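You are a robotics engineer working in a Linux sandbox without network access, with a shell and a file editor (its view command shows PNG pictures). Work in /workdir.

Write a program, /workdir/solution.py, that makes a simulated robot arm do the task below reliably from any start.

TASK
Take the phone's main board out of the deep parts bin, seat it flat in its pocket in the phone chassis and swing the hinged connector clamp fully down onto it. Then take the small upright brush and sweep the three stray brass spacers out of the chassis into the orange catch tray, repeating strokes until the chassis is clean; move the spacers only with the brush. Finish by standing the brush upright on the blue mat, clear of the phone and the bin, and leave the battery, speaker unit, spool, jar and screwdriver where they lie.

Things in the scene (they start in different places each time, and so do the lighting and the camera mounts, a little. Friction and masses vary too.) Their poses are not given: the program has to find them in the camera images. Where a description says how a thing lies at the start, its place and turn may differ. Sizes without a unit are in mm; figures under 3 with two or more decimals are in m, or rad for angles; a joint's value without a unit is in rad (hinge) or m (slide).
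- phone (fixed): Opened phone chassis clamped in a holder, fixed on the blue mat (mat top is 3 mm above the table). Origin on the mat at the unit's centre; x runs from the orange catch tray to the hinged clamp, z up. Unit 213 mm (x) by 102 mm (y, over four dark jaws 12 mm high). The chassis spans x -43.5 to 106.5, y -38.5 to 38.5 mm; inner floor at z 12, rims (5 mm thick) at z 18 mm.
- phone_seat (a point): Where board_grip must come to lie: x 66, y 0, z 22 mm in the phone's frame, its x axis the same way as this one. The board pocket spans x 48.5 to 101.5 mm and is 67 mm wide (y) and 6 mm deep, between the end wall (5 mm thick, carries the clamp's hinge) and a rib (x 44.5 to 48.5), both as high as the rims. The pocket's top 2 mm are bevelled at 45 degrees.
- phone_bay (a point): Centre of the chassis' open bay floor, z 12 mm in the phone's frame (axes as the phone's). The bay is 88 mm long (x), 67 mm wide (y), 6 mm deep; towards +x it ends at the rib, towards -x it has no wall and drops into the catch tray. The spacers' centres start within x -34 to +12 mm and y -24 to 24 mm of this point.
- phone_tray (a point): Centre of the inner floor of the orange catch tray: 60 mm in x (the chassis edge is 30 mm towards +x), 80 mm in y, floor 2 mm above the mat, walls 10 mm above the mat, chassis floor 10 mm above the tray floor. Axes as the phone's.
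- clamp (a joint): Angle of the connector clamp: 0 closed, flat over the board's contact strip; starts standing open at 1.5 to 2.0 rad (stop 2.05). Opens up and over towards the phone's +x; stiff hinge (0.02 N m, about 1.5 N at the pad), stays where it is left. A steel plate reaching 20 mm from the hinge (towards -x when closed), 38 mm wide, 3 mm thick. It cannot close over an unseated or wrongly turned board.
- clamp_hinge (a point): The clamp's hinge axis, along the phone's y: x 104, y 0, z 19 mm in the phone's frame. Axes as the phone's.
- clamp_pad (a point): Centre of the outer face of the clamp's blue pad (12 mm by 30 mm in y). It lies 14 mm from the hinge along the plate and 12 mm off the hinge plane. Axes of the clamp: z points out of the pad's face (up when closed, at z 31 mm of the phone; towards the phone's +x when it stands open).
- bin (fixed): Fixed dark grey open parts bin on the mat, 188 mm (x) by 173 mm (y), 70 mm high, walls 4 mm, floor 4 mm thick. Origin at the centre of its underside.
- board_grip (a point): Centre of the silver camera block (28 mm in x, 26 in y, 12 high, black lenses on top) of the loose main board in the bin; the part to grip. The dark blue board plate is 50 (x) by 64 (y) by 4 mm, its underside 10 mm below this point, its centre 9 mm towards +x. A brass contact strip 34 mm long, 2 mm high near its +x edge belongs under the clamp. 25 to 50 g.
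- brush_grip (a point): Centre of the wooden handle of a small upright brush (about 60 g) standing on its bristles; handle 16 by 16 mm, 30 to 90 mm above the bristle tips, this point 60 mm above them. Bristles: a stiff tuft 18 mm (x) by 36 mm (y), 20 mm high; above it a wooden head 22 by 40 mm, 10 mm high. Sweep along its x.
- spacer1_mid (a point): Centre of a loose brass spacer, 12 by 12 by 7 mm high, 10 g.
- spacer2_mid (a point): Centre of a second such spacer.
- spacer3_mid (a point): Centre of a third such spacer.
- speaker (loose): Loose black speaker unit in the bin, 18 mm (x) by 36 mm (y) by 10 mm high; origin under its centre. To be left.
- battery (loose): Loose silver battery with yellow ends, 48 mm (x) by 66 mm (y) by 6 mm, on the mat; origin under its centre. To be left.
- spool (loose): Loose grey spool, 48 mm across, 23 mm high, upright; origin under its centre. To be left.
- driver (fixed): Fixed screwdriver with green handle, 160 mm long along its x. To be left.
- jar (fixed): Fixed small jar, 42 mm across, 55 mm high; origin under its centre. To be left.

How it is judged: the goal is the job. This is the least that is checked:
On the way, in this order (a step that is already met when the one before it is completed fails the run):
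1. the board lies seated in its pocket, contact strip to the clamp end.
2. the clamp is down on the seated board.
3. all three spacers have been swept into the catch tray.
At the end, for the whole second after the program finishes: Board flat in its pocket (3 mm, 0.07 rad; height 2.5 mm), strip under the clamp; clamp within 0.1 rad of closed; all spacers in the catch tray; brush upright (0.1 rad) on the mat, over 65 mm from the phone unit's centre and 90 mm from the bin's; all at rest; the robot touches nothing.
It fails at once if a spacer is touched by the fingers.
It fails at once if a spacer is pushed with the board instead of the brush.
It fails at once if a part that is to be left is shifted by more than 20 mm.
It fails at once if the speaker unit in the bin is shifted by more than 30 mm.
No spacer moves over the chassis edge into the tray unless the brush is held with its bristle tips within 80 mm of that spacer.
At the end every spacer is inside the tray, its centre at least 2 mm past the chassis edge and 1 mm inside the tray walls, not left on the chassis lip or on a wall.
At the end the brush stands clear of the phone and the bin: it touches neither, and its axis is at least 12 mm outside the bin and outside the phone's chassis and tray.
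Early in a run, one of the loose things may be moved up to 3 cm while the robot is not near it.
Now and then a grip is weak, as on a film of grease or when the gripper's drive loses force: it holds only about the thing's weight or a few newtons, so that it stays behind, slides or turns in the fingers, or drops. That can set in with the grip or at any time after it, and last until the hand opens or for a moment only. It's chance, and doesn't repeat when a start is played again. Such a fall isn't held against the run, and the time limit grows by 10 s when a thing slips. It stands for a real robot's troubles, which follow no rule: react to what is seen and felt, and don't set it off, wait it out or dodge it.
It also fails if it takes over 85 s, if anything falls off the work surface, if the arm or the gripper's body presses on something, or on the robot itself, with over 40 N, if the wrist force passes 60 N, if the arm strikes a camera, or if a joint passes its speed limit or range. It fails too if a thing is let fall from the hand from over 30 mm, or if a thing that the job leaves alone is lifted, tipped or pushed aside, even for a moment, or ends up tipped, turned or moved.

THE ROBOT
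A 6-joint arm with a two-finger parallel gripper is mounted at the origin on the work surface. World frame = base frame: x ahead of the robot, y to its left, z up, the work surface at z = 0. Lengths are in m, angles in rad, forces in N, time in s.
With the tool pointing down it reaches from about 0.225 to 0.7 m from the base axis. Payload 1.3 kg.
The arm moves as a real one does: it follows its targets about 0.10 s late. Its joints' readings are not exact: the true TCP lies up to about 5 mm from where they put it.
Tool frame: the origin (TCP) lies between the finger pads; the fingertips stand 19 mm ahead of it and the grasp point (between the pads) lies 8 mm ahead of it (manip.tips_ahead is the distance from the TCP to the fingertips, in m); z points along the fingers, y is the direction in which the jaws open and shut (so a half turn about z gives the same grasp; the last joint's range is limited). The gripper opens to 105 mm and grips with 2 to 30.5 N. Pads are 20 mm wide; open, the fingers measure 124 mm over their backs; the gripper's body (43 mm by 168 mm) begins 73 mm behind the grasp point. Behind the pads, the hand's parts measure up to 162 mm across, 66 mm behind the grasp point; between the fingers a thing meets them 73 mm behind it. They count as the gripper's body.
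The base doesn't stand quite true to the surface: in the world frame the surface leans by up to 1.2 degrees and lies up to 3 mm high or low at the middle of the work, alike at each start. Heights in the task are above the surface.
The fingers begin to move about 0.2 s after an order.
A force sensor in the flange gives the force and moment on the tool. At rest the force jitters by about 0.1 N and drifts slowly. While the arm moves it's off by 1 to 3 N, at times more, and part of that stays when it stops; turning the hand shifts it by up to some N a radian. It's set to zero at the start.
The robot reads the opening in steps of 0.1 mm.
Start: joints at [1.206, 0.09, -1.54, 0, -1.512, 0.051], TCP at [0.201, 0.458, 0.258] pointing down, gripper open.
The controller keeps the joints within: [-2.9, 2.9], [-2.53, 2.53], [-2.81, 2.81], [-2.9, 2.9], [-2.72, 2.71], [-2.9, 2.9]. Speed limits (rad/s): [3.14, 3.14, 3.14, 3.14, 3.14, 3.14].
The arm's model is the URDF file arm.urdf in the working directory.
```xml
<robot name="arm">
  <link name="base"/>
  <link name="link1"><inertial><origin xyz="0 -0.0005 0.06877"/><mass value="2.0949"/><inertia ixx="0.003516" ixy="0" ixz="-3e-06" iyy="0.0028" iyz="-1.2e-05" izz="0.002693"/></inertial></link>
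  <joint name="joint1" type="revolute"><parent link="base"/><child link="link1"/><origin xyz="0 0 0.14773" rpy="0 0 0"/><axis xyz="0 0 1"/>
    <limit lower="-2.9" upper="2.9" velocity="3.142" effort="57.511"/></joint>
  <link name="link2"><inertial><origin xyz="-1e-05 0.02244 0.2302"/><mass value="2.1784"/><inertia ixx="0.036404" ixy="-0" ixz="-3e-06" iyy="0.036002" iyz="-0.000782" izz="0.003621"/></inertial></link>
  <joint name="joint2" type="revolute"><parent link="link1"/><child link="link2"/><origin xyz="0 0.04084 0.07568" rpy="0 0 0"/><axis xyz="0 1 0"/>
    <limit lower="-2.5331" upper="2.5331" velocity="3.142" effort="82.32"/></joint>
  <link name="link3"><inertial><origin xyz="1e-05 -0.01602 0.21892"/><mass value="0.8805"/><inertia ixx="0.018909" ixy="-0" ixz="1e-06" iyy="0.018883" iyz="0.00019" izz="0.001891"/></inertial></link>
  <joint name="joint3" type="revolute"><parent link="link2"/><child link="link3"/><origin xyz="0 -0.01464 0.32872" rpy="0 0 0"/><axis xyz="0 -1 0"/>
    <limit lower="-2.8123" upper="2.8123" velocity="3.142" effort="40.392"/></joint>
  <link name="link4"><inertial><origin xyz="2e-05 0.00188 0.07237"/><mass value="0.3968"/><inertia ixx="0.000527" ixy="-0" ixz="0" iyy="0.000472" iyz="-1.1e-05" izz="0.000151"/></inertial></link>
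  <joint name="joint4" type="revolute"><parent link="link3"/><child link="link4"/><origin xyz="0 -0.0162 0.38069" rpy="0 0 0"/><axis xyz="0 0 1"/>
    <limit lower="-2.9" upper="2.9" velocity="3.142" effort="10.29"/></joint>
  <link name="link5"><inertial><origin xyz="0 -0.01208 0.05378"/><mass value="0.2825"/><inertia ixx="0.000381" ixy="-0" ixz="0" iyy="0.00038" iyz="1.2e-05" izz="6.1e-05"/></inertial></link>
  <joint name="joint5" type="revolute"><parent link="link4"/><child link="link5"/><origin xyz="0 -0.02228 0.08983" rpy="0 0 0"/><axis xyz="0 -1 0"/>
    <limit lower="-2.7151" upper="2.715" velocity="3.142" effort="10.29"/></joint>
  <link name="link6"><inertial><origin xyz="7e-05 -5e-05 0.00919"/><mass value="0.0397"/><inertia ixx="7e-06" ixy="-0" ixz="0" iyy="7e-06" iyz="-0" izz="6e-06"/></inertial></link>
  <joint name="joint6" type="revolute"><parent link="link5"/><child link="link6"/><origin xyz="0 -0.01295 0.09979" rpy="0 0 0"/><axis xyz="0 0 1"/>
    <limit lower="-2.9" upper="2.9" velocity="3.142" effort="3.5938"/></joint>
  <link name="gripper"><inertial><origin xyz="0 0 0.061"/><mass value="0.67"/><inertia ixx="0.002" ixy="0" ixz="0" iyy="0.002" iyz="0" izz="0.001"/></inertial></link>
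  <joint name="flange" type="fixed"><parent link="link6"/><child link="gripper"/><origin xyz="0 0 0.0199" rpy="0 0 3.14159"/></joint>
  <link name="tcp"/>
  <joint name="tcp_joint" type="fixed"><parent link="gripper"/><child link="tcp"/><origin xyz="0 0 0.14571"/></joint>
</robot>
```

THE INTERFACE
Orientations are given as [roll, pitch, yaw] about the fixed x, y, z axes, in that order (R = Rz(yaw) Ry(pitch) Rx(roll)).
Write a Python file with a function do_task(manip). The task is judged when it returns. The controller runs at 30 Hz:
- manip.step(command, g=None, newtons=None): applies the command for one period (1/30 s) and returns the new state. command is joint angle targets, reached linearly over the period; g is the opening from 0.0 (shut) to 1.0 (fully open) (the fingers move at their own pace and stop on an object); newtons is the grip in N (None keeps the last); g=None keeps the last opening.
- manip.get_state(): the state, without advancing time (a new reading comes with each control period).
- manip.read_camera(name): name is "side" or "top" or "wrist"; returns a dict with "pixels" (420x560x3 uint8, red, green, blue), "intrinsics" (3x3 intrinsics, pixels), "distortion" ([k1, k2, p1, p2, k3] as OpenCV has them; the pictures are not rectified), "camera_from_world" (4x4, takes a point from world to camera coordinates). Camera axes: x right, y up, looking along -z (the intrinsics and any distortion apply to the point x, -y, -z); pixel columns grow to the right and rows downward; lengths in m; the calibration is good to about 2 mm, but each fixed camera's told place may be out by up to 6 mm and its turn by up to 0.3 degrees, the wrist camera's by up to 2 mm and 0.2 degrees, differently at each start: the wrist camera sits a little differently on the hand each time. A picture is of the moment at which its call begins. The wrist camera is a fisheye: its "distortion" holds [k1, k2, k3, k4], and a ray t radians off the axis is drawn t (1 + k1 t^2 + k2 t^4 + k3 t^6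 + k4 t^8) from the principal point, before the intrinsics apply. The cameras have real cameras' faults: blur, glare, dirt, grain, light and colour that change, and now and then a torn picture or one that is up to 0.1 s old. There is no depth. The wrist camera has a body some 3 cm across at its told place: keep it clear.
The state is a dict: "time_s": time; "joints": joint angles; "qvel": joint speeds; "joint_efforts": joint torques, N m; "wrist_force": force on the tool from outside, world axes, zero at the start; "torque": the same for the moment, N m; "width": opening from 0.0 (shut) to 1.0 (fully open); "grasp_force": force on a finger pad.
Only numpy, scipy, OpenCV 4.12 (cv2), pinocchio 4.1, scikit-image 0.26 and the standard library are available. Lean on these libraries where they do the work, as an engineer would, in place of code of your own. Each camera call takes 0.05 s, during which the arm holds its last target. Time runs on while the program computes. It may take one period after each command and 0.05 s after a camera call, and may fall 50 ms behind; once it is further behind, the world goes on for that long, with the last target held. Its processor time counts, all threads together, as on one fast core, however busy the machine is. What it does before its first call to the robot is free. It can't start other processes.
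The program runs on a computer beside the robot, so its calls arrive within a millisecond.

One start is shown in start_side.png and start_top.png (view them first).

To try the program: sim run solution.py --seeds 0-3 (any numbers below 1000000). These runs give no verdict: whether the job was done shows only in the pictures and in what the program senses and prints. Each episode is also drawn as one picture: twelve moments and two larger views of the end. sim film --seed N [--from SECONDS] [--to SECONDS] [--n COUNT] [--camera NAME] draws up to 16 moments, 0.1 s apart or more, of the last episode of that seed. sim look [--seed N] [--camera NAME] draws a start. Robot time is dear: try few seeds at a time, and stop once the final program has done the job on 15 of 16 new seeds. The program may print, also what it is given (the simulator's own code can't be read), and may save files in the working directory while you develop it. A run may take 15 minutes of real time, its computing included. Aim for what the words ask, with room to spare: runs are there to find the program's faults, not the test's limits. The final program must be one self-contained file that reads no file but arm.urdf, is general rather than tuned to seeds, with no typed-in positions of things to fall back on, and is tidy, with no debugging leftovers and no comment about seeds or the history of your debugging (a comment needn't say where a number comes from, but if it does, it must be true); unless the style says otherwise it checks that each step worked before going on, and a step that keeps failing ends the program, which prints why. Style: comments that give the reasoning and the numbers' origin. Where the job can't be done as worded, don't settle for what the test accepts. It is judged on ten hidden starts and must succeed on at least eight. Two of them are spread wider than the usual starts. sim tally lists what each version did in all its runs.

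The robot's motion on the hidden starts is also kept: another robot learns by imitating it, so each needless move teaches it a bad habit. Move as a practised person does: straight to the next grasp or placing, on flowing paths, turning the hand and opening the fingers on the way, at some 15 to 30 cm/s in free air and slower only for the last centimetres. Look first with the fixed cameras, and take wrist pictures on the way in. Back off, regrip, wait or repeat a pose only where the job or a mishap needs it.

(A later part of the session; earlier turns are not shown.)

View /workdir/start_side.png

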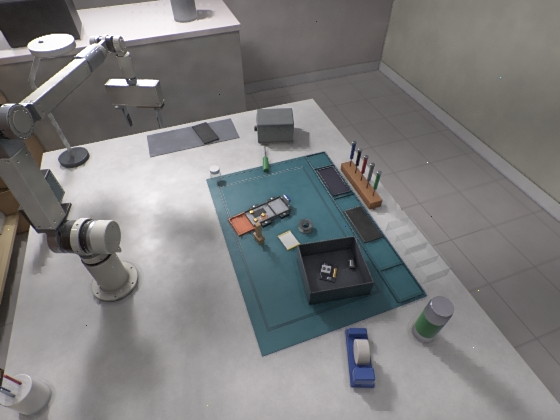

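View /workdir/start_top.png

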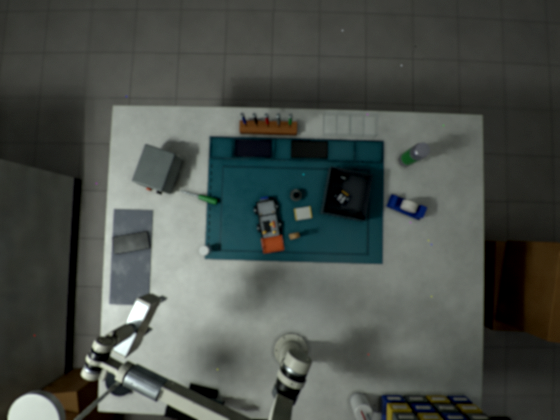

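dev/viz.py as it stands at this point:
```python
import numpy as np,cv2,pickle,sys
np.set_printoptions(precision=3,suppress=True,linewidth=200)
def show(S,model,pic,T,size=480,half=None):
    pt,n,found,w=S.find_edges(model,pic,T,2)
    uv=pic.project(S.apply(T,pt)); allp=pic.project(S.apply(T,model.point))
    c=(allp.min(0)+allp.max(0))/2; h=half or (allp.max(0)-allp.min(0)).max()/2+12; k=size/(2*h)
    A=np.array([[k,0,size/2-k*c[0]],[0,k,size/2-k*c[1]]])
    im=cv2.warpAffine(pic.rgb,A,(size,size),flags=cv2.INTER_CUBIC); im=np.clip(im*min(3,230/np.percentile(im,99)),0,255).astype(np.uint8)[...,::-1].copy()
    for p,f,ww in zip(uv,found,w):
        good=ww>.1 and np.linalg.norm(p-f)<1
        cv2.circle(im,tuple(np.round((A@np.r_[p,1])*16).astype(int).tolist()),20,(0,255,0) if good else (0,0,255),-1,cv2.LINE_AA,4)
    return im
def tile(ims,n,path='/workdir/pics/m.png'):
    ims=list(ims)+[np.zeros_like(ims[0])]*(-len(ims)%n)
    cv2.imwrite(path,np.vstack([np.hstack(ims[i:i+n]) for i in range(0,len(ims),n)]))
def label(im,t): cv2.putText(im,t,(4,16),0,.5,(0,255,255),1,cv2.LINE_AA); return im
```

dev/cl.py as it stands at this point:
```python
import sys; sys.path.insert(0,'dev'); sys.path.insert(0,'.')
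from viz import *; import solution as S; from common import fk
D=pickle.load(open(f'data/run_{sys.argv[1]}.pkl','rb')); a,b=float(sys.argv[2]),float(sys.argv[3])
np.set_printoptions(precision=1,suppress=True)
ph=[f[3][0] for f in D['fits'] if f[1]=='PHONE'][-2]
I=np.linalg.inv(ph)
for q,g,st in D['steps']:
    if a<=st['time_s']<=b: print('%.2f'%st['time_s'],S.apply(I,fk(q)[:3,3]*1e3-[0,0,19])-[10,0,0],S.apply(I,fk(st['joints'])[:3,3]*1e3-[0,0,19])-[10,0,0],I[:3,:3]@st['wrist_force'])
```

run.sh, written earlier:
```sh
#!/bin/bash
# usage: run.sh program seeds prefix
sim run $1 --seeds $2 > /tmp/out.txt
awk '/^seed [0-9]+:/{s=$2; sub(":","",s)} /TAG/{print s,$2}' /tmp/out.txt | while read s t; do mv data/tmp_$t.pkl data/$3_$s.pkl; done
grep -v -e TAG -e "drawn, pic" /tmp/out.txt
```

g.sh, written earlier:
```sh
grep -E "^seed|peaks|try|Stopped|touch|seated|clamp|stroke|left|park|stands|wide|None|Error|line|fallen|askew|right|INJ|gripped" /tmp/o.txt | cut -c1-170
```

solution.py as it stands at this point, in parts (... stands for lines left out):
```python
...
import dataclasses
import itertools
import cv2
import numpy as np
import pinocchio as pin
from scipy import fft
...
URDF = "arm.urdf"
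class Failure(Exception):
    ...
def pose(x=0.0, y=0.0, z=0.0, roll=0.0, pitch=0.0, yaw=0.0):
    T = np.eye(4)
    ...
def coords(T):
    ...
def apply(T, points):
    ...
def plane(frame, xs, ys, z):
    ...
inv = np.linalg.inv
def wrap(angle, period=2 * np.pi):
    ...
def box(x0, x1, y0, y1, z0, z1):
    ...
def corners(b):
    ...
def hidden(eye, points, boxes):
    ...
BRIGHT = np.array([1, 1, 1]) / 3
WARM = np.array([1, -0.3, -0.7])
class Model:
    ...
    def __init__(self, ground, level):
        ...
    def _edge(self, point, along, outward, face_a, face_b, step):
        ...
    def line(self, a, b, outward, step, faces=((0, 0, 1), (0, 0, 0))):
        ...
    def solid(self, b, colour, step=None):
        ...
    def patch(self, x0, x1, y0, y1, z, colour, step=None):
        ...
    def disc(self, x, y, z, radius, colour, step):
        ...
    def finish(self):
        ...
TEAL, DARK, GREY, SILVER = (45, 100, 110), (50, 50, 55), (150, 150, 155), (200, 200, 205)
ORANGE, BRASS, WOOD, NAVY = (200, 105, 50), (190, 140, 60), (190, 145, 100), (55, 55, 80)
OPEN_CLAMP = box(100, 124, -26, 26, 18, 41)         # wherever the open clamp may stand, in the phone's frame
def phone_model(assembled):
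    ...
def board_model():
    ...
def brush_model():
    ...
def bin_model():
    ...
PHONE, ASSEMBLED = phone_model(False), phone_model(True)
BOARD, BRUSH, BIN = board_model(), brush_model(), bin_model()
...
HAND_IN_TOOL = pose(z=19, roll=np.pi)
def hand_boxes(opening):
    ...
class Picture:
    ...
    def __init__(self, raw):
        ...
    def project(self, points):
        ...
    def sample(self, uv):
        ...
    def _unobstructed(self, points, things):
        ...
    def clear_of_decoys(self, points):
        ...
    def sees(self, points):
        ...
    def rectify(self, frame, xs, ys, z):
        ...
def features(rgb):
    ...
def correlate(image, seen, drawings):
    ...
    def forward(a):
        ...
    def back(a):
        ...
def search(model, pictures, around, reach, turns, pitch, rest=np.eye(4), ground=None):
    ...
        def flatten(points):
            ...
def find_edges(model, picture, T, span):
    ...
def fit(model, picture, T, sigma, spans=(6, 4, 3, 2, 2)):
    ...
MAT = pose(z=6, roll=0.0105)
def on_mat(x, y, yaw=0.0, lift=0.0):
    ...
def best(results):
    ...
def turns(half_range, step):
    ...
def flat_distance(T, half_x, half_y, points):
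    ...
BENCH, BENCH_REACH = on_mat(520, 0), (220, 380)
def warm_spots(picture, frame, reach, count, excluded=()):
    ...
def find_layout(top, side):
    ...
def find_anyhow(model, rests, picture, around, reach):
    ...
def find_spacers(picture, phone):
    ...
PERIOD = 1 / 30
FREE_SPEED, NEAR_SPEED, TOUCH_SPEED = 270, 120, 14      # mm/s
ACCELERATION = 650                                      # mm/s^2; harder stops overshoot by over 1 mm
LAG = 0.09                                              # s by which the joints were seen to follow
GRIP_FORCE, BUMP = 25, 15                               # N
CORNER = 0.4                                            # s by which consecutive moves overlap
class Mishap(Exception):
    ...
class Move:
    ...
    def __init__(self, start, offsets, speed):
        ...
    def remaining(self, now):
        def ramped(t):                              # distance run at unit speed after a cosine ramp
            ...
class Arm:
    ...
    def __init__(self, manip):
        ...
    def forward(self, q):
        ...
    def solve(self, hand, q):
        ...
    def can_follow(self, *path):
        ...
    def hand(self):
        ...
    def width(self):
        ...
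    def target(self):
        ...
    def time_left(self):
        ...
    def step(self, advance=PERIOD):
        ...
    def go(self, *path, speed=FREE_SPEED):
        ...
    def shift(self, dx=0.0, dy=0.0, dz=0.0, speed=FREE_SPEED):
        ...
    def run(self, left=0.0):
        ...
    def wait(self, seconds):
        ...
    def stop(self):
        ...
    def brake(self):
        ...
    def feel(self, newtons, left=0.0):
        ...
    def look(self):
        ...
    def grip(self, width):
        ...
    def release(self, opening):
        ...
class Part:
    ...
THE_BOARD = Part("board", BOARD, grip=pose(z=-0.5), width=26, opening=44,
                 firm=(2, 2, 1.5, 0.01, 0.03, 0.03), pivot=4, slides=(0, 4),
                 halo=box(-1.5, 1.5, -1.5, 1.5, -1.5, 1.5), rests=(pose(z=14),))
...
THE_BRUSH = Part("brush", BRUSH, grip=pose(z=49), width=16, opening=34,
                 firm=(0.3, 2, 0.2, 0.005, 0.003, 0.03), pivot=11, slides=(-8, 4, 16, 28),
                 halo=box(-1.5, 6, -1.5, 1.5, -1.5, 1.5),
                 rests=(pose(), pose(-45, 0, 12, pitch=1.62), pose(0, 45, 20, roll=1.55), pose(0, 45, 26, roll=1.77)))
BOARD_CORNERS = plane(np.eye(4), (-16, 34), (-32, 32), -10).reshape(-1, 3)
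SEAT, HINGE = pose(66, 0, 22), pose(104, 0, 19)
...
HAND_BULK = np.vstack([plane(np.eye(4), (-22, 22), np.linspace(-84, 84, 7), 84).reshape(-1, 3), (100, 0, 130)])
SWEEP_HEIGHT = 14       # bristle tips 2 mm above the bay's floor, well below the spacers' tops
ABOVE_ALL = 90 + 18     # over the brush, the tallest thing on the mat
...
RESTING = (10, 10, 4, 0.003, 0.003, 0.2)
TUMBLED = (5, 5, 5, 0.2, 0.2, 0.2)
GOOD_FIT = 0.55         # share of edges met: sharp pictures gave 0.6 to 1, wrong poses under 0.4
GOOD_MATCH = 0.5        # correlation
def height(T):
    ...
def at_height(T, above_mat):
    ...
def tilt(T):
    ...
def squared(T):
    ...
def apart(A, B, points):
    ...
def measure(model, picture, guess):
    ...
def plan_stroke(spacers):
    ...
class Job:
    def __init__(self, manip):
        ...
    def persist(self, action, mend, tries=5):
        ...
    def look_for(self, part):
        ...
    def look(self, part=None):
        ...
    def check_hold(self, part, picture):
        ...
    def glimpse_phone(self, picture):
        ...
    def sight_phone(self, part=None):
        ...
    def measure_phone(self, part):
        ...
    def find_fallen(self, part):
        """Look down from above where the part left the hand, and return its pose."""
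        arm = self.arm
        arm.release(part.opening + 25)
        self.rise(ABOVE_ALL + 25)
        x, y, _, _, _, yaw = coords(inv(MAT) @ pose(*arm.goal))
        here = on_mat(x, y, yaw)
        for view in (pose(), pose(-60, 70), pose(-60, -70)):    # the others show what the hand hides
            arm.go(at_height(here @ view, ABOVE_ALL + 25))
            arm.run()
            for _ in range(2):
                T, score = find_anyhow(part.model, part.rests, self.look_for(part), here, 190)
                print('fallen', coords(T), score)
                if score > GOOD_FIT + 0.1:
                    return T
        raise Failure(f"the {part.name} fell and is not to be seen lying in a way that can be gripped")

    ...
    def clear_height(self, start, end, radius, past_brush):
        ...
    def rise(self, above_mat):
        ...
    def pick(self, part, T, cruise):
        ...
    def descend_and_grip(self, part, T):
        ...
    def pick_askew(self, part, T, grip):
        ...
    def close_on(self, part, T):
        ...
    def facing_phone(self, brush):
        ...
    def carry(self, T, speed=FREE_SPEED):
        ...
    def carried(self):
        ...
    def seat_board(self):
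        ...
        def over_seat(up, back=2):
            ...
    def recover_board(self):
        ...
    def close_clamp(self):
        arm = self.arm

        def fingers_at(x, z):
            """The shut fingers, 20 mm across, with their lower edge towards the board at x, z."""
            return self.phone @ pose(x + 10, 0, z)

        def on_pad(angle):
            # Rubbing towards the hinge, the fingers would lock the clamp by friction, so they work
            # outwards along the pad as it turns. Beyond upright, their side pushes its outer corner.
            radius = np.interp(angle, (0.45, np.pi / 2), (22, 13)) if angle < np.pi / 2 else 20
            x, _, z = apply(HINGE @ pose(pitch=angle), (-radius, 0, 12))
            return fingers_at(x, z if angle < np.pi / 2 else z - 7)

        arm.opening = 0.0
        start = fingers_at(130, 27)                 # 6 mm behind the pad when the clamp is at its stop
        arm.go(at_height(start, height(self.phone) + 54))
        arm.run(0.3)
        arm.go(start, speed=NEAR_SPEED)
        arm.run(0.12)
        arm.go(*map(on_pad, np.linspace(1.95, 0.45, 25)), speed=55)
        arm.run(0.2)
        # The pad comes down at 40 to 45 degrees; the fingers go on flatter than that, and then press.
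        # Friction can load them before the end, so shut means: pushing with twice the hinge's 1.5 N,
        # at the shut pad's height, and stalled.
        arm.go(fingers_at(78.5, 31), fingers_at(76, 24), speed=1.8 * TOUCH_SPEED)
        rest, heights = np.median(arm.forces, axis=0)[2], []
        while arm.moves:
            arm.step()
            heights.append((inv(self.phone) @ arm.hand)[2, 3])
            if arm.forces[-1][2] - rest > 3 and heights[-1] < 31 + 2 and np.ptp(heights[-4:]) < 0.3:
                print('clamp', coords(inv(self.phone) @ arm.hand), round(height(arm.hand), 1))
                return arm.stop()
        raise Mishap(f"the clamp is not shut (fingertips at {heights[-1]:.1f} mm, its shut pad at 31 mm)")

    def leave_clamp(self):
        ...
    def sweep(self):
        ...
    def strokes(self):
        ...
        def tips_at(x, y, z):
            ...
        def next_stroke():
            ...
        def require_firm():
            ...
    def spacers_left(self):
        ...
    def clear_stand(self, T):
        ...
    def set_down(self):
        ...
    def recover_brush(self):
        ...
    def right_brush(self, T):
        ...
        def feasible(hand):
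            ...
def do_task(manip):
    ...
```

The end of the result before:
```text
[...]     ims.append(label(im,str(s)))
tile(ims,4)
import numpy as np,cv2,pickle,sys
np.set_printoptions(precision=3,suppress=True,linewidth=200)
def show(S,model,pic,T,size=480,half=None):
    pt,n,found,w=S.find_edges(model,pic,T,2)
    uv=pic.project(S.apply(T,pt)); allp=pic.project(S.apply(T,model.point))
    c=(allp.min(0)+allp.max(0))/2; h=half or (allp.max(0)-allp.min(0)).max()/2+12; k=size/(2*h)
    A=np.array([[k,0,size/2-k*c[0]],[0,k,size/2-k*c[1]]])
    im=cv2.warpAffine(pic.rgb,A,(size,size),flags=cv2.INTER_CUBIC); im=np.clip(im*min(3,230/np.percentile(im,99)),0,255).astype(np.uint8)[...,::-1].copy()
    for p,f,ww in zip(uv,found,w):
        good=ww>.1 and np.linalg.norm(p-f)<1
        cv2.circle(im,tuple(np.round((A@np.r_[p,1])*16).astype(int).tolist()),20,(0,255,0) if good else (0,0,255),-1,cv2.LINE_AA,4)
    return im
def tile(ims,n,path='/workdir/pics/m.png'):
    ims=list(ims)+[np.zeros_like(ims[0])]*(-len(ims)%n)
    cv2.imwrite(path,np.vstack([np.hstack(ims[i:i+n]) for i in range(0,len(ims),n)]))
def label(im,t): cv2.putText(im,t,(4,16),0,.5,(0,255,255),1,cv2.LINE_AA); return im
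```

```bash
cd /workdir && cat > dev/lay2.py <<'E'
import sys,time; sys.path.insert(0,'dev')
from viz import *; sys.path.insert(0,'.'); import solution as S
ims=[]
for s in range(24):
    D=pickle.load(open(f'data/snap_{s}.pkl','rb')); top,side=S.Picture(D['top']),S.Picture(D['side'])
    L=S.find_layout(top,side)
    xs,ys=np.arange(300,-220,-2.),np.arange(300,-300,-2.)
    im=top.rectify(L[0][0],xs,ys,15); im=np.clip(im*150/np.percentile(im,80),0,255).astype(np.uint8)[...,::-1].copy()
    cv2.rectangle(im,(144,75),(156,85),(0,0,255))
    ims.append(label(im,str(s)))
tile(ims,6)
E
python3 dev/lay2.py
```

View /workdir/pics/m.png

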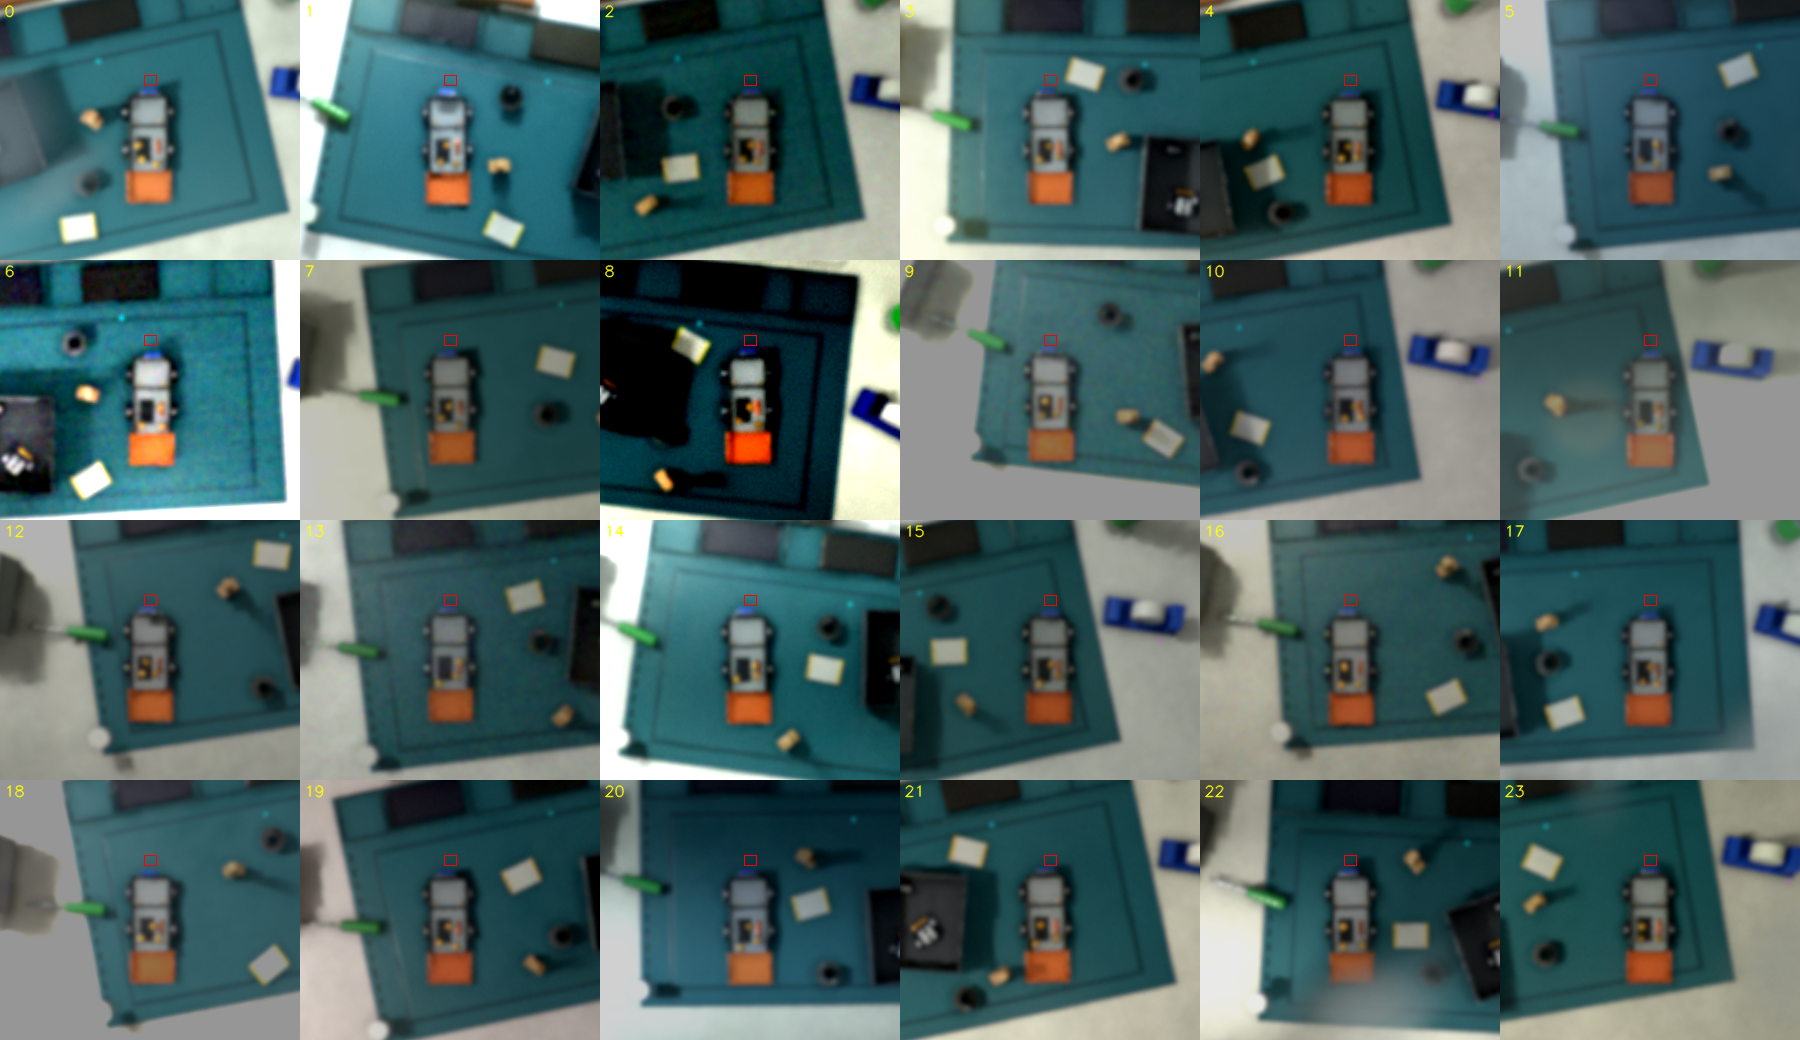

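```bash
cd /workdir && python3 - <<'E'
s=open('solution.py').read()
old=s[s.index("        def on_pad(angle):"):s.index("        rest, heights = np.median(arm.forces")]
new='''        def on_pad(angle):
            # Rubbing towards the hinge, the fingers would lock the clamp by friction, so they work
            # outwards along the pad as it turns. They stay 3 mm under the top of its outer corner's arc,
            # as from above they would press it at dead centre. Beyond upright, their side pushes that corner.
            radius = np.interp(angle, (0.45, 0.75, np.pi / 2), (20.5, 15.6, 12)) if angle < np.pi / 2 else 20
            x, _, z = apply(HINGE @ pose(pitch=angle), (-radius, 0, 12))
            return fingers_at(x, z if angle < np.pi / 2 else z - 8)

        arm.opening = 0.0
        start = fingers_at(130, 30)                 # 6 mm behind the pad when the clamp is at its stop
        arm.go(at_height(start, height(self.phone) + 54))
        arm.run(0.3)
        arm.go(start, speed=NEAR_SPEED)
        arm.run(0.12)
        arm.go(*map(on_pad, np.linspace(1.95, 0.45, 25)), speed=55)
        arm.run(0.2)
        # From there the corner comes down at 30 to 60 degrees; the fingers go on flatter than that, and
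        # then press. Friction can load them before the end, so shut means: pushing with twice the
        # hinge's 1.5 N, at the shut pad's height, and stalled.
        arm.go(fingers_at(76, 31), fingers_at(73, 24), speed=2 * TOUCH_SPEED)
'''
s=s.replace(old,new)
s=s.replace("if score > GOOD_FIT + 0.1:\n                    return T","if score > 0.72:                    # half-hidden look-alikes have scored up to 0.68\n                    return T")
open('solution.py','w').write(s)
E
dev/run.sh dev/rec.py 23-23 run > /tmp/o.txt; sh dev/g.sh; python3 dev/cl.py 23 8.9 10.6;  dev/run.sh dev/rec.py 25-30 run > /tmp/o.txt; sh dev/g.sh
```

```text
seed 23: ran (33.93 s, 1.65 s of it while the program computed)
  peaks (forces smoothed over 0.04 s; joint_speed as a share of its limit): {'wrist_N': 14.91, 'joint_speed': 0.44}
    3.32 gripped [ 1.035  0.988  2.556  0.004 -0.002 -0.001] 12.7 25.63635065676756 24.977995455265045
    7.48 touch [-0.064 -0.037  0.743 -0.    -0.001  0.   ]
    8.12 seated [ 0.194 -0.142  0.425 -0.003 -0.006  0.001] [0.294 0.19  0.706] 0.9739130434782609
    10.57 clamp [85.086  0.088 28.948 -0.    -0.004  0.   ] 31.2
    13.03 gripped [  0.011   0.047 -47.761  -0.001  -0.001   0.001] 50.1 15.810965162764136 24.970571994781494
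    14.15 stroke 27.5 12.5
    16.08 left [array([-19., -17.])]
    16.27 stroke 4.5 -12.5
    17.45 sweep, try 1: the hand ran into something
    18.07 park [ 1.574 -0.814  4.339 -0.002 -0.003 -0.001]
    19.03 stands [ 0.606 -0.939  0.191 -0.005  0.02   0.005] 0.8918918918918919
    20.82 sweep, try 2: the wrist camera does not find the brush
    21.68 fallen [ 495.247 -229.892   12.806   -0.01    -0.002    2.971] 0.7328551650047302
    23.76 sweep, try 3: the wrist camera does not find the brush
    24.62 fallen [ 494.747 -229.903   11.415    0.01     0.002   -0.168] 0.6845712304115296
    25.01 fallen [644.925 -60.889  29.186  -2.773   1.133  -1.967] 0.38925233644859814
    26.19 fallen [ 496.575 -231.249   13.177    0.011    0.001   -0.159] 0.863985025882721
    27.27 measure brush None
    28.07 gripped [  0.201  -0.238 -48.627   0.     -0.001  -0.001] 58.2 15.810965162764136 24.98012512922287
    28.38   wide [ -8.135  -0.098 -40.068   0.003   0.336   0.013] 0.95
    28.38 sweep, try 4: the brush slips in the fingers
    29.18 park [-1.911  0.37   7.038  0.001  0.089  0.007]
    30.18 stands [11.337 -0.087  1.523 -0.002 -0.03  -0.01 ] 0.7159090909090909
    31.57 gripped [  0.512  -0.667 -47.269  -0.001  -0.003  -0.002] 56.9 15.810965162764136 24.93753880262375
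    31.87 stroke 4.5 -12.5
    32.25   wide [ -7.211  -0.018 -36.343   0.003   0.33    0.008] 0.98
    32.25 sweep, try 5: the brush slips in the fingers
    32.25 Stopped: sweep failed 5 times
8.90 [128.7   1.3  25.8] [130.1  -0.2  33.8] [-1.4 -9.6  0.2]
8.93 [127.2   1.2  25. ] [130.4  -0.1  31.5] [-2.2 -9.4 -0.7]
8.97 [125.3   1.1  24.1] [130.2  -0.   29.8] [ -1.8 -10.3   0.7]
9.00 [123.5   1.   23.4] [129.1   0.1  27.3] [-0.2 -9.5 -0.6]
9.03 [121.9   0.8  23.5] [127.1   0.4  24.7] [-1.1 -9.  -0.3]
9.07 [120.9   0.5  25.9] [124.9   0.7  22.5] [-1.8 -9.3 -0.8]
9.10 [119.9   0.2  28.2] [122.7   1.   21.4] [ -0.5 -10.    1.3]
9.13 [119.1  -0.1  30.4] [121.9   1.   22.5] [ -0.1 -10.6  -0.1]
9.17 [117.5  -0.4  31.6] [120.7   1.2  24.4] [-1.8 -9.1 -1.1]
9.20 [116.1  -0.7  32.7] [119.5   1.4  26.5] [-1.2 -9.3 -0.3]
9.23 [114.9  -1.1  34. ] [118.4   1.4  28.5] [-1.2 -9.3 -0.8]
9.27 [113.5  -1.3  34.9] [117.2   1.2  30.4] [-0.7 -8.3 -0.9]
9.30 [111.9  -1.5  35.6] [116.1   0.9  32.2] [-1.  -9.6  0.1]
9.33 [110.1  -1.4  36.2] [114.9   0.5  33.6] [-0.8 -9.7 -1. ]
9.37 [108.4  -1.3  36.8] [113.5   0.2  34.8] [-0.9 -8.8  0.2]
9.40 [106.6  -1.2  37.4] [111.9  -0.1  35.8] [-0.9 -9.3 -0.6]
9.43 [104.9  -1.   37.8] [110.2  -0.3  36.5] [-0.4 -9.9 -0.9]
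9.47 [103.2  -0.9  38.2] [108.4  -0.5  37.1] [-1.  -8.8 -0.6]
9.50 [101.4  -0.7  38.4] [106.6  -0.6  37.7] [-1.7 -9.6 -0.5]
9.53 [99.6 -0.6 38.6] [104.8  -0.6  38.1] [-1.5 -9.5  0.4]
9.57 [97.9 -0.5 38.9] [103.   -0.6  38.4] [-1.5 -9.7 -0.2]
9.60 [96.1 -0.4 39. ] [101.1  -0.6  38.7] [-1.9 -9.  -0.7]
9.63 [94.2 -0.3 38.9] [99.3 -0.5 39. ] [-1.2 -9.2 -0.9]
9.67 [92.4 -0.3 38.7] [97.5 -0.5 39.1] [-1.6 -8.6 -0.2]
9.70 [90.7 -0.2 38.3] [95.5 -0.4 39.2] [-2.7 -8.8 -0.3]
9.73 [89.5 -0.2 37.8] [93.8 -0.4 39.1] [-2.1 -8.7  0.6]
9.77 [88.5 -0.2 37.4] [92.1 -0.4 38.9] [-1.1 -8.9  0.7]
9.80 [87.5 -0.1 36.9] [90.7 -0.4 38.7] [-1.5 -9.7  0.8]
9.83 [86.6 -0.1 36.3] [89.4 -0.4 38.3] [-1.7 -9.7  0.8]
9.87 [85.7 -0.1 35.7] [88.3 -0.3 37.8] [-1.4 -9.8  1.1]
9.90 [85.  -0.1 35.3] [87.4 -0.3 37.3] [ -2.3 -10.3   1.4]
9.93 [84.3 -0.1 34.9] [86.4 -0.3 36.7] [-2.7 -9.7  1. ]
9.97 [83.5 -0.  34.5] [85.6 -0.3 36.1] [-2.7 -9.4  1. ]
10.00 [82.7 -0.  34.1] [84.8 -0.3 35.6] [-1.9 -9.7  0.4]
10.03 [81.9  0.  33.8] [84.1 -0.3 35.1] [-1.6 -9.7  0.5]
10.07 [81.1  0.  33.4] [83.3 -0.3 34.5] [-1.  -9.3  0.4]
10.10 [80.2  0.  33.1] [82.5 -0.2 34. ] [-0.6 -9.4  0.7]
10.13 [79.4 -0.1 32.8] [81.6 -0.1 33.6] [-1.9 -9.1  0.4]
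10.17 [78.6 -0.1 32.4] [80.8 -0.  33.2] [-1.1 -9.2  0.6]
10.20 [77.8 -0.2 32. ] [79.9  0.  32.8] [-1.5 -9.2  1.3]
10.23 [77.  -0.2 31.6] [79.1  0.  32.5] [-0.8 -9.2  1.1]
10.27 [76.1 -0.3 31.1] [78.3  0.  32.1] [-1.1 -9.6  0.6]
10.30 [75.7 -0.3 30.3] [77.5  0.  31.8] [ -1.6 -10.2   0.3]
10.33 [75.3 -0.3 29.4] [76.8 -0.  31.4] [ -1.2 -10.6   0.1]
10.37 [74.9 -0.3 28.5] [76.2 -0.1 30.8] [-2.2 -9.4  0.7]
10.40 [74.4 -0.3 27.7] [75.7 -0.1 30.1] [-1.6 -8.8  0.6]
10.43 [74.1 -0.3 26.7] [75.2 -0.1 29.3] [-2.1 -8.1  0.4]
10.47 [73.8 -0.4 25.8] [75.1 -0.1 29.1] [-2.1 -7.8  4.7]
10.50 [73.3 -0.4 24.5] [75.1 -0.1 29. ] [-3.6 -7.8  6.7]
10.53 [72.7 -0.4 23.2] [75.1 -0.1 29. ] [-4.8 -8.   9.7]
10.57 [72.3 -0.4 22.1] [75.1 -0.1 28.9] [-5.5 -7.9 12.2]
10.60 [74.5 -0.3 27.7] [75.1 -0.1 28.9] [-6.3 -7.6 13.7]
seed 25: ran (21.55 s)
  peaks (forces smoothed over 0.04 s; joint_speed as a share of its limit): {'wrist_N': 8.61, 'joint_speed': 0.27}
    3.18 gripped [ 0.938  0.036  2.341  0.001 -0.003 -0.001] 12.3 25.63635065676756 24.8896524310112
    7.15 touch [-0.221  0.137  0.502 -0.    -0.001  0.001]
    7.75 seated [ 0.321  0.069  0.819  0.009  0.004 -0.006] [0.48  0.254 1.156] 0.9203539823008849
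    10.10 clamp [86.084 -0.065 30.553 -0.001 -0.003  0.   ] 31.4
    12.37 gripped [  0.338   0.187 -48.26   -0.001  -0.      0.002] 49.2 15.810965162764136 24.939144551753998
    13.22 stroke 31.5 12.5
    15.25 left [array([-30., -16.])]
    15.43 stroke -6.5 -12.5
    17.05 left []
    19.05 park [ 0.96  -0.617 -0.914 -0.001 -0.002 -0.   ]
    20.05 stands [ 1.864 -0.789 -0.425 -0.001  0.004 -0.005] 0.9666666666666667
seed 26: ran (26.24 s, 0.34 s of it while the program computed)
  peaks (forces smoothed over 0.04 s; joint_speed as a share of its limit): {'wrist_N': 9.66, 'joint_speed': 0.49}
    2.92 gripped [ 1.142 -0.382  2.465 -0.001 -0.004 -0.   ] 12.1 25.63635065676756 24.961901307106018
    7.22 touch [-0.198 -0.411  0.515 -0.001 -0.002 -0.   ]
    7.82 seated [ 0.549 -0.557  0.379 -0.     0.012  0.003] [0.515 0.602 0.578] 0.9074074074074074
    10.23 clamp [85.754 -0.006 30.031 -0.001 -0.003  0.001] 31.3
    13.17 sweep, try 1: the wrist camera does not find the brush
    14.10 fallen [461.037 -53.429   1.129   0.014   0.003  -0.741] 0.9211538461538461
    16.09 gripped [  0.036   0.207 -48.269   0.001  -0.001   0.001] 49.7 15.810965162764136 24.931694269180298
    17.38 stroke 29.5 12.5
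    19.38 left [array([-13., -15.])]
    19.56 stroke 10.5 -12.5
    21.41 left []
    23.74 park [ 0.582  0.548 -0.427  0.001 -0.001  0.   ]
    24.74 stands [ 1.023  0.691  0.173 -0.001  0.009  0.004] 0.8888888888888888
seed 27: ran (23.28 s)
  peaks (forces smoothed over 0.04 s; joint_speed as a share of its limit): {'wrist_N': 8.34, 'joint_speed': 0.54}
    3.92 gripped [-0.143 -0.256  1.959 -0.001 -0.001 -0.001] 12.0 25.63635065676756 24.991858899593353
    7.82 touch [-0.268  0.158  0.425  0.    -0.001  0.   ]
    8.42 seated [-0.283  0.41   0.361  0.003 -0.008 -0.009] [0.481 0.58  0.737] 0.9823008849557522
    10.77 clamp [86.22   0.123 30.83   0.002 -0.004 -0.001] 29.7
    13.20 gripped [  0.428  -0.867 -46.906  -0.003  -0.002  -0.001] 45.7 15.810965162764136 25.00001549720764
    14.42 stroke 31.5 -12.5
    16.45 left [array([-27.,  21.])]
    16.63 stroke -3.5 12.5
    18.32 left []
    20.78 park [ 0.235 -0.81  -0.639 -0.001 -0.001 -0.001]
    21.78 stands [ 0.653 -1.296 -0.297 -0.002  0.008 -0.001] 0.9555555555555556
seed 28: ran (21.05 s)
  peaks (forces smoothed over 0.04 s; joint_speed as a share of its limit): {'wrist_N': 6.42, 'joint_speed': 0.54}
    3.18 gripped [-0.027  0.09   1.768 -0.    -0.001  0.   ] 12.1 25.63635065676756 24.987139999866486
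    6.92 touch [-0.389  0.167  0.524 -0.    -0.     0.   ]
    7.52 seated [-0.347  0.193  0.062 -0.001  0.001 -0.009] [0.639 0.327 0.104] 0.9629629629629629
    9.83 clamp [86.72   0.108 31.257 -0.    -0.004  0.   ] 30.9
    11.87 gripped [  0.301   0.237 -46.915   0.001  -0.002   0.001] 46.5 15.923900628212447 24.982036650180817
    12.72 stroke 31.5 10.0
    14.75 left [array([-25., -21.])]
    14.93 stroke -1.5 -12.5
    16.65 left []
    18.55 park [-0.137  0.363 -0.288  0.    -0.     0.   ]
    19.55 stands [ 0.565  0.516 -0.524 -0.005 -0.003 -0.008] 0.8777777777777778
seed 29: ran (23.6 s)
  peaks (forces smoothed over 0.04 s; joint_speed as a share of its limit): {'wrist_N': 9.8, 'joint_speed': 0.36}
    3.12 gripped [ 0.873 -0.48   2.436 -0.001 -0.003 -0.   ] 12.1 25.63635065676756 24.99540477991104
    7.25 touch [-0.294  0.365  0.651  0.    -0.     0.   ]
    7.85 seated [-0.521  0.183 -0.21   0.003 -0.009 -0.004] [0.548 0.268 0.438] 0.9739130434782609
    10.27 clamp [85.503  0.008 29.661 -0.001 -0.004  0.001] 31.2
    13.58 gripped [  0.493   0.366 -48.434  -0.001  -0.001   0.002] 49.9 15.810965162764136 24.971669912338257
    14.93 stroke 32.5 8.5
    16.97 left [array([-26., -18.])]
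    17.15 stroke -2.5 -12.5
    18.80 left []
    21.10 park [ 0.47  -0.45  -0.342 -0.001 -0.001 -0.   ]
    22.10 stands [ 1.161 -0.733 -0.302 -0.001  0.004  0.014] 0.8444444444444444
seed 30: ran (21.85 s)
  peaks (forces smoothed over 0.04 s; joint_speed as a share of its limit): {'wrist_N': 6.6, 'joint_speed': 0.31}
    3.38 gripped [-0.01   0.085  1.866  0.    -0.001  0.   ] 12.0 25.63635065676756 24.999836683273315
    7.02 touch [-0.138 -0.32   0.342 -0.001 -0.001 -0.   ]
    7.62 seated [ 0.365 -0.413  0.44  -0.005 -0.005  0.002] [0.473 0.497 0.781] 0.9444444444444444
    9.93 clamp [86.689 -0.01  31.223 -0.001 -0.004  0.   ] 31.0
    12.47 gripped [  0.257  -0.003 -48.516  -0.001  -0.001   0.   ] 48.4 15.810965162764136 24.966667592525482
    13.42 stroke 30.5 12.5
    15.42 left [array([-20., -22.])]
    15.60 stroke 3.5 -12.5
    17.35 left []
    19.35 park [ 0.548 -0.201 -0.078 -0.    -0.001  0.   ]
    20.35 stands [ 0.821 -0.203 -0.348 -0.002  0.003  0.008] 0.9444444444444444
```

```bash
cd /workdir && python3 dev/cl.py 23 14.9 17.8; grep -n -A45 "seed 26" /tmp/o.txt | grep -E "glimpse|fallen|try|measure"; sim film --seed 23 --from 16.3 --to 19.3 --n 12 --camera wrist
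```

```text
14.92 [18.3 12.1 69.4] [16.9 12.4 70.4] [-2.2 -9.4 -0.5]
14.95 [18.4 12.1 68.7] [17.4 12.3 70.2] [-1.9 -9.6 -0.4]
14.98 [18.3 12.1 67.4] [17.8 12.2 70. ] [ -2.3 -10.5  -0.4]
15.02 [18.2 12.2 65.8] [18.2 12.1 69.7] [-2.  -9.9 -0.6]
15.05 [18.  12.2 63.8] [18.6 12.  69.1] [ -1.9 -10.5  -0.8]
15.08 [17.8 12.3 62.1] [18.8 12.  68. ] [-2.1 -9.8  0.4]
15.12 [17.6 12.3 61. ] [18.7 12.  66.4] [-2.2 -9.9  0.3]
15.15 [17.4 12.4 60.6] [18.4 12.  64.6] [-2.6 -9.4  0. ]
15.18 [16.7 12.4 60.7] [17.9 11.9 62.8] [-2.6 -9.3 -0.2]
15.22 [15.2 12.5 61.1] [17.3 11.9 61.4] [-2.4 -9.4 -0.6]
15.25 [12.7 12.5 61.6] [16.9 11.9 60.8] [-1.7 -9.2  3.7]
15.28 [ 9.6 12.5 62. ] [16.7 12.  60.8] [-1.  -8.6  5.4]
15.32 [ 5.8 12.5 62.3] [15.5 12.  60.8] [-0.7 -9.3  4.8]
15.35 [ 1.8 12.5 62.4] [13.  12.4 60.8] [-0.6 -9.9  4.1]
15.38 [-2.  12.2 62.6] [ 9.7 12.8 60.8] [ -2.5 -10.1   4.4]
15.42 [-5.6 11.9 62.8] [ 5.9 13.1 60.9] [-2.8 -9.4  4.8]
15.45 [-8.8 11.6 63. ] [ 1.9 13.1 60.9] [-2.9 -9.4  3.3]
15.48 [-11.9  11.4  63.1] [-1.9 13.  60.9] [-2.9 -9.4  3.8]
15.52 [-14.9  11.3  63.3] [-5.6 12.8 60.9] [-2.2 -8.3  3.7]
15.55 [-18.   11.3  63.4] [-9.1 12.6 60.9] [-2.2 -8.1  2.2]
15.58 [-21.1  11.3  63.6] [-12.4  12.4  60.9] [-1.9 -9.2  2.1]
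15.62 [-24.3  11.3  63.7] [-15.7  12.3  61. ] [-2.7 -9.5  1.3]
15.65 [-27.6  11.4  63.8] [-18.9  12.3  61. ] [-1.6 -9.   0.9]
15.68 [-30.9  11.4  63.9] [-22.2  12.2  61. ] [-3.5 -9.2  0.6]
15.72 [-34.2  11.3  64. ] [-25.5  12.2  61. ] [-2.8 -9.   1.3]
15.75 [-37.5  11.3  64.1] [-28.8  12.2  61. ] [-2.4 -9.9  1.9]
15.78 [-40.8  11.3  64.2] [-32.2  12.2  61. ] [-2.8 -9.5  1.4]
15.82 [-44.   11.3  64.3] [-35.5  12.3  61.1] [-2.9 -8.3  0.8]
15.85 [-47.3  11.2  64.4] [-38.9  12.3  61.1] [-1.4 -9.4  0.8]
15.88 [-50.5  11.2  64.5] [-42.2  12.2  61.1] [-1.8 -9.6  1.5]
15.92 [-53.8  11.2  64.5] [-45.6  12.2  61.1] [-2.7 -9.7  1.6]
15.95 [-57.   11.1  64.6] [-48.9  12.2  61.1] [-2.4 -8.   1.2]
15.98 [-59.6  11.1  64.6] [-52.2  12.2  61.2] [-2.8 -8.8 -0.5]
16.02 [-61.1  11.1  64.7] [-55.4  12.2  61.2] [-1.6 -9.1  0. ]
16.05 [-61.7  11.1  64.8] [-58.4  12.2  61.2] [ -2.7 -10.   -1.2]
16.08 [-61.8  11.1  64.8] [-60.8  12.2  61.3] [-2.3 -9.6 -0.9]
16.17 [-61.8  11.1  64.9] [-62.8  11.9  62.3] [-2.2 -9.4 -0.8]
16.20 [-61.6  11.2  65. ] [-62.7  11.7  62.8] [-2.3 -9.  -0.6]
16.23 [-61.7  11.4  66.2] [-62.6  11.6  63.1] [-1.8 -9.1 -0.2]
16.27 [-61.7  11.5  68.4] [-62.7  11.7  63.1] [-1.7 -9.8 -0.8]
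16.30 [-61.6  11.6  71.2] [-63.2  11.8  63.3] [-1.9 -9.5 -1.4]
16.33 [-60.8  11.4  74.1] [-64.1  11.9  64.1] [-2.5 -9.2 -1.1]
16.37 [-59.1  11.   76.6] [-64.3  12.   65.8] [-2.6 -9.9 -1.8]
16.40 [-56.8  10.1  78.1] [-63.7  11.9  68.4] [ -3.8 -10.   -1.4]
16.43 [-53.9   8.9  78.6] [-62.   11.6  71.4] [ -3.3 -10.1  -1.1]
16.47 [-50.4   7.3  78.4] [-59.6  11.   74.7] [-2.8 -9.1 -1.8]
16.50 [-46.3   5.2  77.3] [-56.3  10.   78.1] [-2.7 -9.8 -0.6]
16.53 [-41.6   2.9  75.3] [-52.4   8.6  80.4] [-2.5 -9.5  0.2]
16.57 [-36.2   0.3  73.8] [-48.2   6.9  81.3] [ -3.4 -10.1   0.4]
16.60 [-30.2  -2.4  73. ] [-43.6   4.9  81. ] [-3.7 -8.4  0.1]
16.63 [-24.3  -5.   72.6] [-38.8   2.6  79.8] [-3.  -9.  -0.8]
16.67 [-18.6  -7.5  72.5] [-33.6   0.1  78.6] [-2.6 -9.6 -1.3]
16.70 [-13.6  -9.6  72.5] [-28.1  -2.4  77.5] [-2.3 -9.3 -2. ]
16.73 [ -9.7 -11.2  72.5] [-22.5  -4.9  76.8] [-1.7 -9.7 -0.6]
16.77 [ -7.  -12.4  72.1] [-17.2  -7.2  76.4] [ -0.5 -11.   -1.2]
16.80 [ -5.5 -13.1  71.6] [-12.5  -9.3  76.2] [-0.6 -9.3  0.2]
16.83 [ -4.8 -13.3  71.3] [ -8.8 -10.9  76. ] [-1.  -8.6 -0.2]
16.87 [ -4.9 -13.3  71. ] [ -6.2 -12.   75.6] [-1.5 -9.9 -0.3]
16.90 [ -5.1 -13.3  70.7] [ -4.8 -12.7  75. ] [-2.8 -9.4 -0.3]
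16.93 [ -5.3 -13.2  70.5] [ -4.3 -13.1  74.3] [-2.6 -9.7 -0. ]
17.02 [ -5.4 -13.1  70.6] [ -4.5 -13.1  73. ] [-2.3 -9.3 -0.4]
17.05 [ -5.2 -13.1  70.7] [ -4.6 -13.1  72.9] [-2.5 -9.5 -0.3]
17.08 [ -5.2 -13.1  69.9] [ -4.6 -13.1  72.9] [-2.4 -9.4 -0.5]
17.12 [ -5.3 -13.   68.7] [ -4.5 -13.1  72.9] [-3.1 -9.3  0.1]
17.15 [ -5.5 -12.9  67.2] [ -4.1 -13.2  72.8] [-3.2 -9.7  0.9]
17.18 [ -5.9 -12.8  65.5] [ -3.6 -13.3  72.4] [ -2.6 -10.    0.4]
17.22 [ -6.4 -12.7  63.6] [ -3.6 -13.3  71.4] [-2.3 -9.7 -0.7]
17.25 [ -6.7 -12.6  61.8] [ -3.9 -13.3  69.7] [-2.3 -9.1 -0.7]
17.28 [ -6.7 -12.5  60.5] [ -4.5 -13.2  67.7] [-2.3 -8.6  0. ]
17.32 [ -6.5 -12.5  60. ] [ -5.2 -13.   65.4] [-2.6 -9.7 -0.7]
17.35 [ -6.3 -12.6  60.2] [ -5.1 -13.   64.6] [-3.  -6.7 11.8]
17.38 [ -7.1 -12.6  59.9] [ -4.7 -13.2  64.6] [-3.6 -8.9 10.9]
17.42 [ -9.2 -12.4  59.2] [ -4.3 -13.3  64.6] [-3.2 -9.4 11.1]
17.45 [-12.4 -12.3  58.6] [ -4.  -13.4  64.5] [-3.8 -9.  15.2]
17.48 [ -5.4 -13.   61.7] [ -4.2 -13.4  64.5] [-1.9 -8.  15.6]
17.57 [ -5.2 -13.   61.8] [ -4.2 -13.4  64.6] [-3.2 -8.1  8.2]
17.60 [ -5.2 -12.9  61.8] [ -4.1 -13.5  64.6] [-2.9 -8.4  8.9]
17.63 [ -5.4 -12.8  61.9] [ -4.1 -13.5  64.6] [-3.1 -8.5  8.4]
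17.67 [ -5.6 -12.7  61.9] [ -4.  -13.5  64.6] [-3.2 -8.5  8.3]
17.70 [ -5.9 -12.6  61.9] [ -4.  -13.5  64.6] [-3.  -8.6  8.2]
17.73 [ -6.2 -12.4  61.9] [ -4.1 -13.5  64.6] [-2.6 -8.9  7.7]
17.77 [ -6.4 -12.2  61.7] [ -4.1 -13.5  64.6] [-2.1 -9.1  7.4]
17.80 [ -6.7 -12.1  61.4] [ -4.1 -13.5  64.6] [-1.9 -9.4  7.1]
45-    1.35 glimpse board [465.711 185.375   0.682] 0.81
46-    1.57 glimpse board [464.968 186.26    0.663] 0.83
47-    2.15 measure board (array([465.047, 186.21 ,  23.367,   0.008,  -0.007,   0.668]), np.float64(15.4))
48-    2.47 measure board (array([465.023, 186.126,  23.403,   0.009,  -0.006,   0.669]), np.float64(15.4))
52-    4.93 glimpse phone [ 2.648 -5.005 -0.004] 0.92 [array([-17.,  17.]), array([5., 9.]), array([-15., -15.])]
61-    11.47 glimpse brush [446.753  -7.169   0.036] 0.43
62-    11.68 glimpse brush [468.611 -39.958   0.036] 0.37
63-    11.90 glimpse brush [444.834  -5.508   0.036] 0.54
64-    12.12 glimpse brush [442.498 -14.075  -0.283] 0.52
65-    12.33 glimpse brush [460.463 -37.558   0.647] 0.5
66-    12.55 glimpse brush [474.212 -52.339  -2.28 ] 0.48
67-    12.77 glimpse brush [474.1   -51.249   0.936] 0.58
68-    12.98 glimpse brush [470.835 -49.787  -0.973] 0.63
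69-    13.17 sweep, try 1: the wrist camera does not find the brush
70-    14.10 fallen [461.037 -53.429   1.129   0.014   0.003  -0.741] 0.9211538461538461
71-    14.69 glimpse brush [462.381 -53.196  -0.794] 0.81
72-    14.91 glimpse brush [463.35  -52.467  -0.827] 0.71
73-    15.29 measure brush (array([463.316, -52.222,   6.842,   0.008,   0.007,  -0.738]), np.float64(1.4))
74-    15.61 measure brush (array([463.071, -52.347,   7.099,   0.009,   0.007,  -0.748]), np.float64(1.6))
77-    16.39 glimpse phone [3.889 1.544 0.018] 0.89 [array([-16.,  16.]), array([6., 8.]), array([-15., -14.])]
79-    17.38 glimpse phone [ 1.289  0.763 -0.019] 0.91 [array([6., 9.]), array([-15.,  16.]), array([-13., -15.])]
picture: /workdir/pics/part_0_23.png
```

View /workdir/pics/part_0_23.png

```bash
cd /workdir && cat dev/fits.py; python3 - <<'E'
import sys; sys.path.insert(0,'dev'); sys.path.insert(0,'.')
from viz import *; import solution as S
D=pickle.load(open('data/run_23.pkl','rb'))
for i,n,T0,(T,met),hand,bl in D['fits']:
    t=D['pics'][i][1]['time_s']
    if 12<t<19.5 or (n=='PHONE'):
        print('%.2f'%t,n,S.coords(S.inv(hand)@T) if n=='BRUSH' else S.coords(T),round(S.height(T),1),round(met,2))
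E
```

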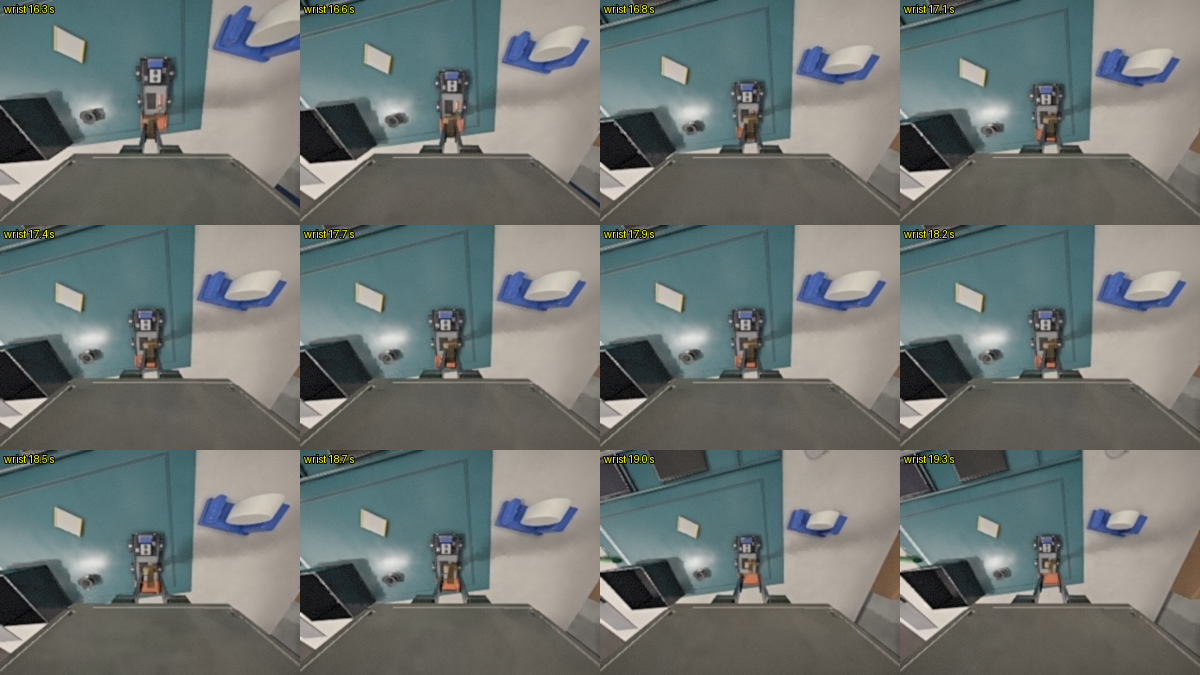

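```text
import sys; sys.path.insert(0,'dev'); sys.path.insert(0,'.')
from viz import *; import solution as S
D=pickle.load(open(f'data/run_{sys.argv[1]}.pkl','rb')); ims=[]; a,b=(float(sys.argv[2]),float(sys.argv[3])) if len(sys.argv)>2 else (0,99)
for i,n,T0,(T,met),hand,bl in D['fits']:
    t=D['pics'][i][1]['time_s']
    if not a<=t<=b: continue
    p=S.Picture(D['pics'][i][2]); p.hand=hand; p.blockers=bl
    print('%.2f'%t,n,S.coords(T),round(met,2)); ims.append(label(show(S,getattr(S,n),p,T,320),'%.2f %s %.2f'%(t,n,met)))
tile(ims,6)
6.05 PHONE [ 493.698 -216.2      6.599    0.01     0.003   -0.172] 2.9 0.83
6.60 PHONE [ 493.841 -216.122    6.027    0.009    0.003   -0.172] 2.3 0.81
8.12 PHONE [ 493.681 -216.135    5.49     0.009    0.002   -0.172] 1.8 0.72
12.23 BRUSH [   3.862    6.951 -103.522    0.001    0.001    0.122] 4.5 0.74
12.55 BRUSH [  0.831  -1.108 -57.339  -0.003  -0.003  -0.031] 1.3 0.97
13.33 BRUSH [  0.027  -0.09  -47.795  -0.001  -0.      0.007] 14.7 0.8
14.15 BRUSH [ -0.253  -0.022 -47.789  -0.001   0.001   0.001] 43.0 0.76
14.73 BRUSH [ -0.424   0.076 -47.757  -0.001   0.     -0.002] 37.2 0.81
14.73 ASSEMBLED [ 494.062 -216.35     6.777    0.008    0.002   -0.169] 3.0 0.82
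16.08 ASSEMBLED [ 493.994 -216.035    6.799    0.008    0.004   -0.17 ] 3.1 0.87
16.93 BRUSH [ -0.25    0.222 -47.802  -0.001   0.     -0.003] 28.7 0.66
16.93 ASSEMBLED [ 493.974 -216.112    6.38     0.009    0.002   -0.174] 2.6 0.76
17.48 BRUSH [ -0.071   0.118 -47.85   -0.001   0.     -0.004] 19.0 0.82
19.03 BRUSH [  -1.338   -0.539 -108.155   -0.004    0.025    0.002] 14.9 0.89
```

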